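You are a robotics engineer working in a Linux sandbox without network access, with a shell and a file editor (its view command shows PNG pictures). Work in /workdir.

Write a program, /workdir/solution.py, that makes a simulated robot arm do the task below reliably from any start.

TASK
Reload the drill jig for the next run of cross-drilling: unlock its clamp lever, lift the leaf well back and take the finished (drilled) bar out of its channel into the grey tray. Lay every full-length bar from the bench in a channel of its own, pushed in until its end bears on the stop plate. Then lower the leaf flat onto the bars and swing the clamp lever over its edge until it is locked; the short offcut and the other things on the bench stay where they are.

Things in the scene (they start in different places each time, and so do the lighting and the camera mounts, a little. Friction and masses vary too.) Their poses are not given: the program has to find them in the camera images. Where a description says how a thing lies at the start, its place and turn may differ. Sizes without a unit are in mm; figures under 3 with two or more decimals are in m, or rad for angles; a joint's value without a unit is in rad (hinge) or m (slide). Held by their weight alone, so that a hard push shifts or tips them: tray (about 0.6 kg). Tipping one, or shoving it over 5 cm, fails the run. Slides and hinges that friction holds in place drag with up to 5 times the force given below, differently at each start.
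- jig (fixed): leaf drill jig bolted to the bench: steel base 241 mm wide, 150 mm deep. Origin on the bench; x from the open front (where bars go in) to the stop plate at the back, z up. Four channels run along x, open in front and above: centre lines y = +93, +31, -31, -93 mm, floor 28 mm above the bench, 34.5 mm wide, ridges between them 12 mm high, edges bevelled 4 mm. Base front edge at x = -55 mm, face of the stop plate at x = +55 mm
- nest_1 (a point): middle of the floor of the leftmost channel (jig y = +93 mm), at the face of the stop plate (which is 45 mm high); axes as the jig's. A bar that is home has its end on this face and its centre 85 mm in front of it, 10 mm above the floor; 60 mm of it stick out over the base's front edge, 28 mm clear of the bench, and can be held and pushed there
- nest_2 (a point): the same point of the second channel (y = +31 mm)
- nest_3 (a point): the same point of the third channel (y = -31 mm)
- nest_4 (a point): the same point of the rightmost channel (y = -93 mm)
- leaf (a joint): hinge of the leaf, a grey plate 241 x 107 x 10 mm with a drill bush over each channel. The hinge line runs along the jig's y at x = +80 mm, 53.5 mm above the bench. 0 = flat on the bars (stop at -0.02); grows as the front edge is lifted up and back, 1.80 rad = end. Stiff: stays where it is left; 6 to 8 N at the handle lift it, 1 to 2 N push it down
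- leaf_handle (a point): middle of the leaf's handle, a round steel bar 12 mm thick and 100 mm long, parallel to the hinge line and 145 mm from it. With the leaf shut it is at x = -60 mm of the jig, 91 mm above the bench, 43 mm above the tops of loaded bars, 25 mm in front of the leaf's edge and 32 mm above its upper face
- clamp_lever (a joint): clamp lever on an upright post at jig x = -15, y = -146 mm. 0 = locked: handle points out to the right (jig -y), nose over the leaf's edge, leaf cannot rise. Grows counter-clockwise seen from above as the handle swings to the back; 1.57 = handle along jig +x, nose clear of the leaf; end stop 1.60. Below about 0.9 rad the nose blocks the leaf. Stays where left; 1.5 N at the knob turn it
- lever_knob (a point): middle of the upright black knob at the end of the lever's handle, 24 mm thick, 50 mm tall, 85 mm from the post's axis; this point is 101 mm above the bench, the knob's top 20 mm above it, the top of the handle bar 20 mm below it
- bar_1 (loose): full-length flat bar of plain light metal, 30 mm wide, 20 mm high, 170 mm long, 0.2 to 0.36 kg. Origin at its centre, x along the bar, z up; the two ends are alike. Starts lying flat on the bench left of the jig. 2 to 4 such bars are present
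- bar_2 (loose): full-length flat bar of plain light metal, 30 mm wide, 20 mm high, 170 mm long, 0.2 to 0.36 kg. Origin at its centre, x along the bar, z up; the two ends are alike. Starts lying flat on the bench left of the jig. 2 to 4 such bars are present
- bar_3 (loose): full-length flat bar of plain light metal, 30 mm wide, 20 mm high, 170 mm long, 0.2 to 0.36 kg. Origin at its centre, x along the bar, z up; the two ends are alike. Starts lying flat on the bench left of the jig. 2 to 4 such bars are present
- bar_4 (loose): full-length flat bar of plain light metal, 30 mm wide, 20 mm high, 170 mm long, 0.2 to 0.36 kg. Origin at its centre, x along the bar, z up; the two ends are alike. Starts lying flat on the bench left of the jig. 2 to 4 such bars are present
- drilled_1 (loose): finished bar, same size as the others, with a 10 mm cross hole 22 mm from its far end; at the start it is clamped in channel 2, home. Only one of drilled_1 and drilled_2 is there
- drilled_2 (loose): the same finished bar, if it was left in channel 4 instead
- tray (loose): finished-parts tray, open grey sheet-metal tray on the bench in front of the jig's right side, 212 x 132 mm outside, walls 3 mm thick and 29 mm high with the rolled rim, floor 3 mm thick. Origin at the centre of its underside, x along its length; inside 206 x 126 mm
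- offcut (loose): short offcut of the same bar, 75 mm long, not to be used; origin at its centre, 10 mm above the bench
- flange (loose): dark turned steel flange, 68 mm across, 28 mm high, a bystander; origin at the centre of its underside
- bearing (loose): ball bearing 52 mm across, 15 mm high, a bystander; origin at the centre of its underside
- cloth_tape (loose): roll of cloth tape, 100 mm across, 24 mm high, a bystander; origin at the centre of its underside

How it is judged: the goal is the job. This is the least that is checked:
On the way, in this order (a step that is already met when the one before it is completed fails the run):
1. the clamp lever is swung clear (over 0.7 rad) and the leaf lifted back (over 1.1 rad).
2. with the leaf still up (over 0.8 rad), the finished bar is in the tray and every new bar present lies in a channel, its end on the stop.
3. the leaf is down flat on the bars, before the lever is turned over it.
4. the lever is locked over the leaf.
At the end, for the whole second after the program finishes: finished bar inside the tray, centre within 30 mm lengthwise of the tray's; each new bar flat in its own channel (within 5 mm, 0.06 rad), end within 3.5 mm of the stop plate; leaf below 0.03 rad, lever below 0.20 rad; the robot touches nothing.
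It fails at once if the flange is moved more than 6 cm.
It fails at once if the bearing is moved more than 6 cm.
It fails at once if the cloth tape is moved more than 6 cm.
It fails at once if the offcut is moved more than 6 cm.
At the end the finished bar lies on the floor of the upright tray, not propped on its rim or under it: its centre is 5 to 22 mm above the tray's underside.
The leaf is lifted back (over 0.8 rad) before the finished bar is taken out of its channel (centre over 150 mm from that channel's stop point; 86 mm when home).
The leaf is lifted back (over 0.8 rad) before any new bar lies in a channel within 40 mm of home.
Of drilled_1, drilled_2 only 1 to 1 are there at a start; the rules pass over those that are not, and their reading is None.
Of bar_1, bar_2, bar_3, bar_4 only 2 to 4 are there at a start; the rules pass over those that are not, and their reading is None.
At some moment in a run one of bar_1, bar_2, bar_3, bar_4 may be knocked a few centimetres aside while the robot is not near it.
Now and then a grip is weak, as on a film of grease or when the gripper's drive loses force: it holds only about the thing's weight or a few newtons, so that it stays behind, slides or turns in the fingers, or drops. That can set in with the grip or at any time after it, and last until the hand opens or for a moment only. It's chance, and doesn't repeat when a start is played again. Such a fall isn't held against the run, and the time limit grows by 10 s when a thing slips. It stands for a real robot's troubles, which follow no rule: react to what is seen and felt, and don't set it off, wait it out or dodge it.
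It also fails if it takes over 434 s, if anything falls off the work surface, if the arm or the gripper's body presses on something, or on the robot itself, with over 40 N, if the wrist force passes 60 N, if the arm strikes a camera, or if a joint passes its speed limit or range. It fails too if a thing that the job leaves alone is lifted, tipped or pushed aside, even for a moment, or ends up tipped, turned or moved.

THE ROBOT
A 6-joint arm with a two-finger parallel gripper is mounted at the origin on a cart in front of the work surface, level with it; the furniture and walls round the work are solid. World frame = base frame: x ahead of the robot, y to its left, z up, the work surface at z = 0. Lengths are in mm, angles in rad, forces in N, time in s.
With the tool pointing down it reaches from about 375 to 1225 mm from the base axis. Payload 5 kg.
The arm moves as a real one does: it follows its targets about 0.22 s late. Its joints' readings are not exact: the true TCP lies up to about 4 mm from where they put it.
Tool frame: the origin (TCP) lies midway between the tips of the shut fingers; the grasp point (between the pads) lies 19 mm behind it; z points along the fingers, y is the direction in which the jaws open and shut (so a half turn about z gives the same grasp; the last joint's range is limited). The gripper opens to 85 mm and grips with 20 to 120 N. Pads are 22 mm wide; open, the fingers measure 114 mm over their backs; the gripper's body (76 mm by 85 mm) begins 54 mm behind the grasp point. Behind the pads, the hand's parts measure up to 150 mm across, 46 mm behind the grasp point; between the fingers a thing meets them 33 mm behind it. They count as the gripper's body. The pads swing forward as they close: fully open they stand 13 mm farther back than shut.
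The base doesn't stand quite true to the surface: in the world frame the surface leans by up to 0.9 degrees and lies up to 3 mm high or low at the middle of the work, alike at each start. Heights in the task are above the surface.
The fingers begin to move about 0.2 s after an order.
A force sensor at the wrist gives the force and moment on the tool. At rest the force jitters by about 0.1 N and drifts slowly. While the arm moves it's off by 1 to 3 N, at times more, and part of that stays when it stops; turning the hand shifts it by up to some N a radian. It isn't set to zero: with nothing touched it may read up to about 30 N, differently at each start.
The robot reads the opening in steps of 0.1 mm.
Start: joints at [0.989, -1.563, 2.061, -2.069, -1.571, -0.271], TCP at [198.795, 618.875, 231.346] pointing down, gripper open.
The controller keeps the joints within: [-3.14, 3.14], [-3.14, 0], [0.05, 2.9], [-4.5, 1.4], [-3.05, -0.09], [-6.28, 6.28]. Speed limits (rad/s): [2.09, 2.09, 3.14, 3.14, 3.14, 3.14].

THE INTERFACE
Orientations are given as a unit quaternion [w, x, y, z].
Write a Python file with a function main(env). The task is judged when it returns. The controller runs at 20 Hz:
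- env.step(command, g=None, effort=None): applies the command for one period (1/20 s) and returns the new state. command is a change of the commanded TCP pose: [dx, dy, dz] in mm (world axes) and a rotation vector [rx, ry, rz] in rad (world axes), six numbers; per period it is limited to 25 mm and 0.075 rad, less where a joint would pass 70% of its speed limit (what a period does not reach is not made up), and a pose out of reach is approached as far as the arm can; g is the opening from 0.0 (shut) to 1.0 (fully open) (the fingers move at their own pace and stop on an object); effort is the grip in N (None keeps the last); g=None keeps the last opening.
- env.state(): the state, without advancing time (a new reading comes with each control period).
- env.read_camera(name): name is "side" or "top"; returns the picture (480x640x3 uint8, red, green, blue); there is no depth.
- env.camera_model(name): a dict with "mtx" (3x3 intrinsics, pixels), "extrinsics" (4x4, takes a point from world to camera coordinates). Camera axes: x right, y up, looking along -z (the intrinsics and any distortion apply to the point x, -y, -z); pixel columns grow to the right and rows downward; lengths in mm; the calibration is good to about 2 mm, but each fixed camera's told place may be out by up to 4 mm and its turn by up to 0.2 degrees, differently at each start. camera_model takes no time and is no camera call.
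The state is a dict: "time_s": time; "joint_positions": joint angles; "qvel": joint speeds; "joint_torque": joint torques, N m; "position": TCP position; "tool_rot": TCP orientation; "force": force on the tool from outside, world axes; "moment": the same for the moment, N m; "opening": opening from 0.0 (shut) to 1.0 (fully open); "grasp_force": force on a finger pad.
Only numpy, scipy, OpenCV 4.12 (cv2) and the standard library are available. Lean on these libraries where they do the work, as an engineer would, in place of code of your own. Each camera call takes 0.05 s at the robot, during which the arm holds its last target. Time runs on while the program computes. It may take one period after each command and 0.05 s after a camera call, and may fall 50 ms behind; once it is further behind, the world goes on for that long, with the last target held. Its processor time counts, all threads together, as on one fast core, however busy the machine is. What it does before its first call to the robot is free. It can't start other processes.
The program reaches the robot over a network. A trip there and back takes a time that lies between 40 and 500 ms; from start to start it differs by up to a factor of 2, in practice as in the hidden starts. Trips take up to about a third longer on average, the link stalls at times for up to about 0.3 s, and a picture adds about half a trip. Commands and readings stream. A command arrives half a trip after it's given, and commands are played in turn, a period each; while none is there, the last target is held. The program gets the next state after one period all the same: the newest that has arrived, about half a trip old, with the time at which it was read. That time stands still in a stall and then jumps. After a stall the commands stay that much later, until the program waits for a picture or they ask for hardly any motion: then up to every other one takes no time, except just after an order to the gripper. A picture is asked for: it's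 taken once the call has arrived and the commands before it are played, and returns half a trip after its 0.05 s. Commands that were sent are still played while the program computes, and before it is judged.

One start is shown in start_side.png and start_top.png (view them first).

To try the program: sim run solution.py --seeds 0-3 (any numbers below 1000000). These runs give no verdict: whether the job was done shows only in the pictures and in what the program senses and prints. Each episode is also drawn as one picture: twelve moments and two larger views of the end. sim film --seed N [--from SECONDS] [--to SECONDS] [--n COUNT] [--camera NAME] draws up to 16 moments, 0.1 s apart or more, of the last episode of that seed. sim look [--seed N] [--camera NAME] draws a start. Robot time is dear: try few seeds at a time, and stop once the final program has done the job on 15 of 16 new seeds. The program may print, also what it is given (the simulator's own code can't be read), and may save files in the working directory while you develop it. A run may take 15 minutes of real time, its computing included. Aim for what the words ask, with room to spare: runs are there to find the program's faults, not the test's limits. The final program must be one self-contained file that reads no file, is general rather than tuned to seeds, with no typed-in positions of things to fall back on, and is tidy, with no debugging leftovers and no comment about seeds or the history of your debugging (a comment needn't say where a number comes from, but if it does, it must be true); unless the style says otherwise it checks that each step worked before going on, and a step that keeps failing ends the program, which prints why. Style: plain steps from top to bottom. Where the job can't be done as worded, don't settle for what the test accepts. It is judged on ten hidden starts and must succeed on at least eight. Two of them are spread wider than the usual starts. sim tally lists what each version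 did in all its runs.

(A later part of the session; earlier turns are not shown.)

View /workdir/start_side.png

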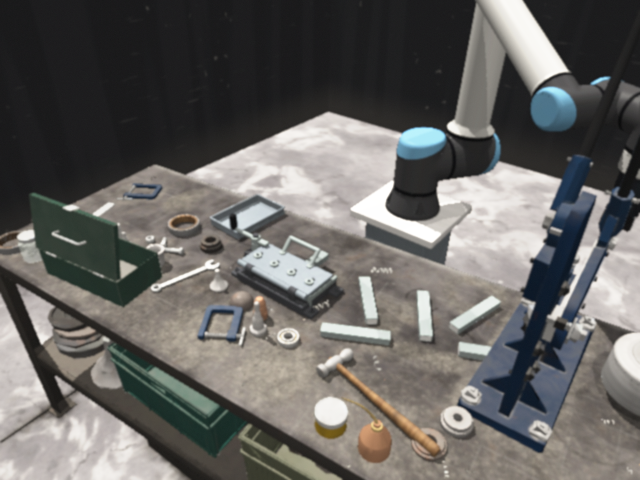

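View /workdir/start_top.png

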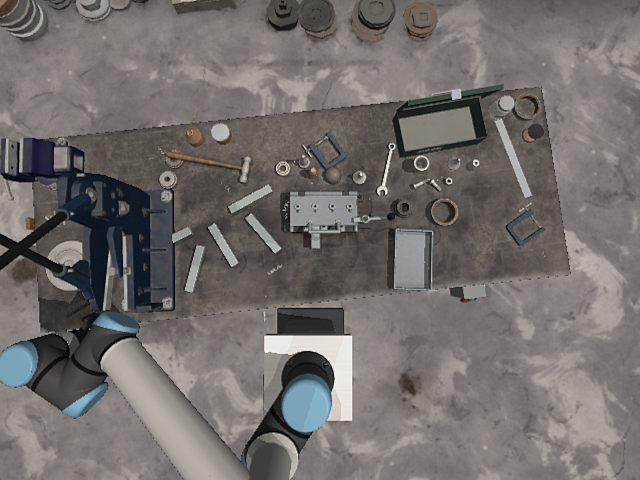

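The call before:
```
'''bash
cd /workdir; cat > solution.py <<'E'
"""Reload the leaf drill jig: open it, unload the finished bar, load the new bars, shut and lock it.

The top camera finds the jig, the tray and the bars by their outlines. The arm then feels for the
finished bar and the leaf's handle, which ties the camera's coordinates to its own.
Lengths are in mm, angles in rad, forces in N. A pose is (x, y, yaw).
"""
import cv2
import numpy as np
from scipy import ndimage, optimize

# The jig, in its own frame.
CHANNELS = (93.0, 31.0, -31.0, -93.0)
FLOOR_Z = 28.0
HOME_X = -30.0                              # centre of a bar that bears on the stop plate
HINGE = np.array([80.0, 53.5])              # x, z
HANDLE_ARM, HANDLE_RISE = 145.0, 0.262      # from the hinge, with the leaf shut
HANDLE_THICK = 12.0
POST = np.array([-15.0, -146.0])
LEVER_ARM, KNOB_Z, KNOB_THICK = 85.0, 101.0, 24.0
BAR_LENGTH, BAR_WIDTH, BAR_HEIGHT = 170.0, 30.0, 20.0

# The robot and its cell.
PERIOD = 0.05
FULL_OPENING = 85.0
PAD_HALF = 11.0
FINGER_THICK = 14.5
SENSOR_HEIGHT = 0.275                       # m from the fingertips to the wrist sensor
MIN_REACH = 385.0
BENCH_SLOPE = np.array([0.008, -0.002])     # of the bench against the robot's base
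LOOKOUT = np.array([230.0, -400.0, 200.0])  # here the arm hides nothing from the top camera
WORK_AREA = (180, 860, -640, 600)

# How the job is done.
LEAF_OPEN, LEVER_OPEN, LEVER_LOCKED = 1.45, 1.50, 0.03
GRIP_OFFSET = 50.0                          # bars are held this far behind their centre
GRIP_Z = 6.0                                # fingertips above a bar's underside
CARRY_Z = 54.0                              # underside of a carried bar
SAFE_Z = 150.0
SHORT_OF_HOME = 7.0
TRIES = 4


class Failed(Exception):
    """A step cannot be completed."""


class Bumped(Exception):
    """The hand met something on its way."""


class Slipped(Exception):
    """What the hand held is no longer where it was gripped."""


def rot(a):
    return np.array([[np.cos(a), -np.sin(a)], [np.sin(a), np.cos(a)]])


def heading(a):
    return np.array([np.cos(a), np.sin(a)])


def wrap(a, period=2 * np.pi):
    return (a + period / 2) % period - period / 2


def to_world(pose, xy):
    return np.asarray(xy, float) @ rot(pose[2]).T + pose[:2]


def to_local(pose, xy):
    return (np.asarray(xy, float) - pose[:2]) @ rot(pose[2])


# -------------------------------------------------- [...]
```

View /workdir/pics/m0.png

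```text
0 [579.53 -82.28  -0.19] [ 453.53 -382.99   -0.13] [0.52 0.26] 0.09 {3: 1.2} 3 [0.96 0.95 0.95 0.55 0.51 0.5 ] 54 0.7 0.8 1.1
1 [554.34  63.     0.13] [ 420.83 -267.76   -0.02] [0.46 0.22] 0.02 {3: 1.3} 3 [0.94 0.93 0.92 0.75 0.74 0.5 ] 54 0.6 0.8 1.0
2 [562.67 -90.59  -0.17] [ 442.   -373.97   -0.  ] [0.46 0.31] 0.06 {3: 1.4} 3 [0.95 0.95 0.84 0.64 0.56 0.48] 54 0.6 0.7 1.1
3 [574.11  18.51   0.01] [ 452.42 -262.42    0.14] [0.58 0.31] -0.02 {1: 0.7} 3 [0.95 0.95 0.95 0.94 0.94 0.63] 54 0.6 0.8 1.0
4 [578.87  27.59  -0.18] [ 426.25 -268.17   -0.04] [0.62 0.38] 0.08 {1: 0.8} 2 [0.95 0.95 0.62 0.51 0.5  0.5 ] 54 0.6 0.8 1.0
5 [570.83  34.55  -0.1 ] [ 426.1  -278.48    0.1 ] [0.47 0.47] -0.03 {1: 0.9} 2 [0.96 0.95 0.61 0.54 0.5  0.5 ] 54 0.6 0.8 1.1
6 [581.64 -20.49  -0.07] [ 440.55 -296.7     0.09] [0.54 0.2 ] 0.12 {3: 1.6} 4 [0.95 0.94 0.94 0.94 0.94 0.6 ] 54 0.6 0.8 1.1
7 [577.45  52.17  -0.12] [ 438.19 -285.03    0.01] [0.49 0.29] 0.03 {1: 0.8} 4 [0.96 0.96 0.95 0.95 0.55 0.5 ] 54 0.6 0.8 1.0
8 [561.23  12.86   0.07] [ 429.04 -338.67   -0.02] [0.44 0.2 ] 0.11 {1: 1.0} 3 [0.95 0.95 0.95 0.57 0.5  0.5 ] 54 0.6 0.8 1.1
9 [583.5  -71.6    0.07] [ 427.91 -347.25    0.08] [0.54 0.44] 0.08 {3: 1.8} 3 [0.96 0.94 0.94 0.94 0.65 0.55] 54 0.6 0.8 1.1
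10 [583.57 -91.59  -0.15] [ 434.24 -364.52    0.15] [0.47 0.46] 0.05 {3: 1.5} 3 [0.94 0.93 0.93 0.59 0.53 0.5 ] 54 0.6 0.8 1.2
11 [533.51 -12.23  -0.19] [ 423.47 -325.56    0.08] [0.43 0.39] 0.01 {1: 0.4} 4 [0.96 0.95 0.95 0.95 0.81 0.53] 54 0.6 0.8 1.1
12 [566.4  -16.18  -0.14] [ 437.41 -361.75   -0.02] [0.56 0.27] 0.02 {3: 1.2} 2 [0.95 0.95 0.55 0.51 0.51 0.47] 54 0.6 0.8 1.2
13 [581.66 -41.12  -0.11] [ 427.37 -374.94   -0.03] [0.47 0.47] -0.02 {1: 1.2} 2 [0.95 0.95 0.55 0.53 0.49 0.48] 54 0.6 0.8 1.2
14 [567.05 -22.09   0.1 ] [ 427.69 -308.      0.  ] [0.42 0.26] 0.07 {1: 1.1} 4 [0.94 0.94 0.94 0.94 0.93 0.55] 54 0.6 0.8 1.1
15 [563.5  -14.15  -0.18] [ 432.92 -332.81    0.11] [0.53 0.38] 0.08 {1: 1.1} 3 [0.94 0.94 0.94 0.58 0.54 0.54] 54 0.6 0.8 1.1
100 [580.37 -72.14  -0.18] [ 441.89 -386.     -0.  ] [0.57 0.26] 0.13 {1: 1.7} 2 [0.94 0.94 0.64 0.64 0.54 0.5 ] 54 0.6 0.8 1.1
101 [578.91 -80.38   0.01] [ 432.64 -391.81    0.02] [0.6  0.38] 0.02 {1: 0.7} 3 [0.95 0.95 0.95 0.63 0.54 0.52] 54 0.6 0.8 1.1
102 [ 541.64 -105.2    -0.1 ] [ 434.84 -418.9     0.14] [0.44 0.38] 0.10 {1: 1.8} 2 [0.95 0.95 0.66 0.54 0.49 0.47] 54 0.6 0.7 1.1
103 [578.63 -71.2   -0.14] [ 470.77 -374.88   -0.16] [0.53 0.26] 0.08 {1: 1.5} 2 [0.95 0.95 0.6  0.56 0.49 0.47] 54 0.6 0.7 1.1
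104 [564.34  -8.58  -0.15] [ 430.   -324.01   -0.  ] [0.65 0.62] 0.02 {3: 1.7} 2 [0.94 0.92 0.58 0.55 0.51 0.5 ] 54 0.6 0.8 1.1
105 [584.7   11.49  -0.02] [ 443.94 -339.99    0.  ] [0.57 0.34] 0.05 {1: 1.8} 3 [0.95 0.95 0.95 0.57 0.56 0.5 ] 54 0.6 0.8 1.1
106 [ 586.74 -109.2    -0.03] [ 443.69 -388.83   -0.09] [0.42 0.4 ] 0.09 {3: 4.3} 3 [0.94 0.93 0.92 0.66 0.59 0.56] 54 0.6 0.8 1.1
107 [571.56 -12.97   0.06] [ 426.82 -331.16    0.14] [0.62 0.33] 0.04 {3: 1.7} 3 [0.96 0.95 0.95 0.95 0.49 0.48] 54 0.6 0.8 1.1
108 [584.4    3.16  -0.07] [ 439.32 -329.39   -0.09] [0.63 0.32] -0.00 {1: 1.9} 2 [0.95 0.87 0.76 0.56 0.52 0.51] 54 0.6 0.8 1.1
109 [559.63  70.59  -0.08] [ 432.64 -275.66    0.1 ] [0.68 0.19] 0.08 {1: 2.7} 2 [0.95 0.94 0.72 0.56 0.5  0.48] 54 0.7 0.9 1.1
110 [591.01  32.76  -0.02] [ 432.68 -266.03    0.04] [0.41 0.26] 0.01 {3: 1.3} 2 [0.93 0.82 0.55 0.49 0.47 0.46] 54 0.7 0.9 1.1
111 [579.6  -27.05   0.03] [ 454.82 -310.79    0.15] [0.41 0.35] 0.09 {1: 2.0} 2 [0.94 0.92 0.56 0.51 0.5  0.49] 54 0.6 0.8 1.1
112 [564.9  -82.65  -0.19] [ 464.02 -402.05    0.  ] [0.48 0.23] -0.02 {3: 1.3} 3 [0.96 0.95 0.95 0.66 0.62 0.6 ] 54 0.7 0.8 1.2
113 [549.43 -99.53   0.02] [ 432.85 -388.6     0.04] [0.53 0.25] 0.03 {3: 3.0} 3 [0.95 0.95 0.94 0.56 0.55 0.55] 54 0.7 0.8 1.3
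114 [567.08  -3.78   0.05] [ 430.01 -293.82    0.15] [0.56 0.34] 0.06 {3: 1.7} 2 [0.96 0.95 0.57 0.49 0.48 0.48] 54 0.7 0.9 1.1
115 [572.08 -70.18   0.09] [ 436.53 -393.73    0.06] [0.46 0.46] -0.03 {1: 1.6} 4 [0.96 0.95 0.93 0.92 0.6  0.59] 50 0.7 0.9 1.2
116 [545.29 -50.34   0.14] [ 441.7  -371.66   -0.06] [0.49 0.2 ] 0.06 {3: 1.7} 4 [0.95 0.94 0.94 0.93 0.56 0.55] 54 0.7 0.9 1.2
117 [574.11 -27.48  -0.07] [ 418.13 -297.19    0.12] [0.36 0.35] 0.06 {1: 0.3} 2 [0.94 0.93 0.54 0.5  0.49 0.46] 54 0.8 0.9 1.3
118 [564.06  58.95  -0.12] [ 414.1  -285.07   -0.01] [0.51 0.25] 0.06 {1: 1.8} 3 [0.95 0.93 0.93 0.93 0.56 0.51] 54 0.7 1.0 1.3
119 [606.73  57.73  -0.15] [ 451.8  -266.91   -0.03] [0.69 0.29] 0.08 {1: 2.5} 2 [0.95 0.93 0.55 0.47 0.46 0.44] 54 0.7 1.0 1.2
120 [ 583.13 -107.63    0.03] [ 434.49 -387.15   -0.04] [0.49 0.26] 0.08 {3: 1.9} 3 [0.94 0.93 0.93 0.62 0.55 0.51] 54 0.7 0.9 1.4
121 [574.6   24.45   0.  ] [ 448.96 -271.61    0.03] [0.42 0.2 ] 0.07 {1: 2.9} 2 [0.94 0.89 0.55 0.5  0.48 0.47] 54 0.8 1.0 1.2
122 [555.16 -91.23   0.  ] [ 441.32 -380.94   -0.05] [0.51 0.32] 0.06 {1: 3.0} 2 [0.95 0.95 0.59 0.56 0.51 0.48] 51 0.7 0.8 1.3
123 [ 559.25 -110.41   -0.13] [ 402.15 -385.39    0.04] [0.35 0.33] 0.02 {3: 1.8} 4 [0.95 0.94 0.94 0.94 0.65 0.61] 54 0.6 0.9 1.3
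124 [563.4  -84.41   0.06] [ 436.06 -418.      0.  ] [0.52 0.23] 0.08 {1: 1.2} 2 [0.95 0.95 0.95 0.79 0.65 0.55] 54 0.8 0.9 1.4
125 [583.81  -8.61  -0.14] [ 434.51 -309.     -0.14] [0.62 0.34] -0.01 {1: 1.0} 4 [0.96 0.96 0.96 0.95 0.55 0.48] 54 0.7 1.0 1.2
126 [562.05 -78.98   0.15] [ 443.48 -423.25   -0.08] [0.53 0.33] -0.01 {1: 1.4} 4 [0.96 0.95 0.95 0.95 0.95 0.63] 54 0.7 0.8 1.2
127 [553.97  14.44   0.12] [ 455.13 -268.6    -0.05] [0.52 0.28] 0.03 {3: 1.3} 4 [0.95 0.94 0.94 0.93 0.93 0.54] 54 0.7 0.9 1.1
128 [568.24  13.79  -0.06] [ 429.19 -289.11   -0.07] [0.52 0.28] 0.03 {1: 3.0} 2 [0.93 0.92 0.56 0.49 0.48 0.45] 54 0.7 0.9 1.1
129 [570.69 -87.58   0.12] [ 436.56 -369.9     0.07] [0.62 0.47] 0.09 {3: 1.8} 3 [0.96 0.95 0.82 0.67 0.56 0.5 ] 54 0.6 0.8 1.2
130 [570.97   3.53  -0.05] [ 441.99 -281.99    0.  ] [0.61 0.38] 0.09 {3: 0.1} 3 [0.96 0.95 0.93 0.62 0.55 0.5 ] 54 0.7 0.9 1.1
131 [568.47  15.15  -0.15] [ 438.91 -313.54   -0.13] [0.56 0.46] -0.01 {1: 1.6} 2 [0.94 0.94 0.61 0.55 0.51 0.5 ] 54 0.7 1.0 1.2
132 [563.55 -53.92   0.11] [ 440.87 -373.43   -0.08] [0.36 0.32] 0.10 {3: 0.5} 2 [0.93 0.93 0.79 0.56 0.5  0.5 ] 54 0.7 0.9 1.2
133 [586.05 -71.16   0.01] [ 430.04 -376.08    0.  ] [0.49 0.4 ] 0.06 {3: 1.9} 3 [0.96 0.95 0.94 0.79 0.79 0.78] 54 0.7 0.8 1.2
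134 [585.85 -70.43   0.08] [ 425.1  -380.03   -0.13] [0.4  0.26] 0.02 {3: 1.2} 4 [0.96 0.94 0.93 0.92 0.62 0.6 ] 54 0.7 0.9 1.3
135 [569.73 -88.74   0.15] [ 427.93 -361.61   -0.04] [0.4 0.4] 0.02 {1: 1.6} 2 [0.94 0.94 0.94 0.62 0.61 0.55] 54 0.8 0.9 1.3
136 [552.48 -75.83  -0.07] [ 432.67 -347.29    0.01] [0.5  0.27] 0.11 {1: 1.5} 3 [0.95 0.95 0.95 0.95 0.55 0.55] 54 0.8 1.0 1.2
137 [582.78 -60.49   0.02] [ 448.   -351.98   -0.  ] [0.53 0.34] 0.04 {3: 2.9} 1 [0.96 0.77 0.71 0.49 0.48 0.46] 54 0.7 1.0 1.3
138 [571.18 -49.18   0.13] [ 430.55 -381.85   -0.08] [0.43 0.43] 0.11 {3: 2.5} 3 [0.94 0.93 0.93 0.55 0.48 0.44] 54 0.8 1.0 1.2
139 [575.16 -54.73  -0.17] [ 438.62 -354.29   -0.07] [0.49 0.33] 0.13 {1: 1.2} 4 [0.96 0.94 0.93 0.88 0.56 0.54] 54 0.8 1.0 1.3
140 [584.38   0.56  -0.12] [ 437.1  -321.31   -0.11] [0.46 0.37] 0.07 {3: 2.2} 3 [0.94 0.93 0.81 0.53 0.51 0.51] 54 0.8 1.0 1.4
141 [579.96 -54.86  -0.06] [ 479.11 -385.51   -0.05] [0.39 0.35] 0.07 {3: 2.0} 2 [0.95 0.95 0.57 0.54 0.5  0.48] 54 1.0 1.3 1.7
142 [559.5   -2.04   0.14] [ 443.06 -275.31   -0.06] [0.55 0.28] 0.08 {3: 1.9} 2 [0.95 0.94 0.55 0.52 0.52 0.47] 52 0.8 1.1 1.3
143 [560.94 -36.23   0.03] [ 428.76 -370.65    0.14] [0.45 0.33] 0.10 {1: 2.0} 4 [0.95 0.95 0.95 0.89 0.51 0.48] 54 0.7 1.0 1.5
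144 [ 579.04 -106.87   -0.16] [ 414.99 -390.37   -0.05] [0.42 0.39] 0.02 {3: 1.6} 4 [0.95 0.95 0.95 0.95 0.59 0.56] 54 0.9 0.9 1.3
145 [560.54  26.15  -0.12] [ 422.25 -260.75    0.01] [0.64 0.35] 0.12 {3: 2.0} 3 [0.95 0.95 0.94 0.74 0.72 0.52] 54 0.7 1.0 1.3
146 [580.25 -81.25   0.04] [ 427.12 -389.28   -0.12] [0.44 0.39] 0.01 {3: 2.2} 3 [0.94 0.94 0.93 0.8  0.65 0.52] 54 0.7 1.0 1.4
147 [586.88 -49.46  -0.  ] [ 425.45 -394.85    0.14] [0.57 0.39] 0.08 {3: 0.9} 4 [0.95 0.95 0.95 0.95 0.94 0.57] 54 0.8 1.1 1.3
148 [549.84 -46.44   0.04] [ 429.06 -364.77    0.1 ] [0.56 0.49] 0.04 {1: 2.0} 4 [0.95 0.94 0.94 0.94 0.56 0.52] 54 0.7 0.9 1.2
149 [539.86 -75.3    0.06] [ 439.48 -353.02   -0.09] [0.44 0.3 ] 0.07 {1: 2.3} 2 [0.95 0.95 0.56 0.51 0.5  0.48] 54 0.7 0.8 1.2
150 [531.26  27.78  -0.08] [ 432.09 -309.15    0.09] [0.49 0.18] 0.08 {3: 0.9} 4 [0.96 0.95 0.95 0.94 0.55 0.47] 54 0.7 0.9 1.1
151 [562.22 -67.25   0.04] [ 436.61 -359.87    0.14] [0.29 0.28] 0.05 {1: 1.2} 2 [0.94 0.93 0.53 0.5  0.46 0.45] 54 0.7 0.8 1.2
152 [578.37   1.43  -0.01] [ 457.77 -274.53   -0.01] [0.61 0.33] 0.08 {3: 2.2} 2 [0.96 0.96 0.94 0.59 0.5  0.49] 51 0.7 0.9 1.2
153 [584.28 -66.91   0.1 ] [ 425.89 -367.28    0.1 ] [0.54 0.23] 0.03 {1: -0.1} 4 [0.95 0.94 0.94 0.94 0.65 0.65] 54 0.8 1.0 1.6
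154 [561.97 -94.86  -0.13] [ 438.18 -420.25    0.12] [0.37 0.28] 0.14 {3: 2.8} 3 [0.94 0.94 0.94 0.56 0.55 0.51] 54 0.8 0.9 1.4
155 [586.2   74.71   0.03] [ 455.12 -266.69   -0.08] [0.49 0.3 ] 0.01 {1: 2.2} 4 [0.96 0.96 0.96 0.95 0.61 0.53] 54 1.0 1.4 1.6
156 [545.98 -65.81  -0.17] [ 421.07 -320.68    0.15] [0.45 0.34] 0.02 {3: 0.3} 4 [0.95 0.94 0.94 0.94 0.94 0.92] 54 0.7 0.9 1.2
157 [575.92  49.06  -0.13] [ 454.9  -276.45    0.14] [0.5  0.25] 0.02 {1: 1.6} 3 [0.96 0.96 0.96 0.95 0.57 0.5 ] 54 0.8 1.3 1.7
158 [585.04 -49.45   0.02] [ 438.12 -388.79   -0.12] [0.38 0.25] 0.06 {3: 0.6} 3 [0.93 0.92 0.92 0.56 0.53 0.49] 54 0.7 1.0 1.4
159 [579.27  44.69  -0.09] [ 430.6  -267.3     0.03] [0.56 0.34] 0.12 {3: 2.4} 3 [0.93 0.93 0.91 0.57 0.51 0.51] 54 0.7 1.0 1.1
160 [579.56 -48.64   0.02] [ 439.62 -367.58   -0.08] [0.6  0.25] 0.07 {1: 2.4} 4 [0.93 0.93 0.93 0.92 0.55 0.47] 54 0.7 1.0 1.2
161 [590.52 -11.16  -0.11] [ 475.99 -336.     -0.  ] [0.66 0.4 ] 0.07 {1: 1.8} 3 [0.95 0.94 0.94 0.66 0.62 0.52] 54 0.7 0.8 1.2
162 [560.55 -63.07   0.09] [ 438.95 -329.67   -0.02] [0.42 0.41] -0.01 {3: 0.8} 2 [0.94 0.93 0.55 0.52 0.49 0.48] 54 0.9 1.0 1.3
163 [568.69 -23.37   0.08] [ 425.46 -293.49    0.09] [0.43 0.4 ] 0.01 {3: 2.4} 2 [0.95 0.95 0.54 0.5  0.5  0.48] 54 0.7 0.9 1.3
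```

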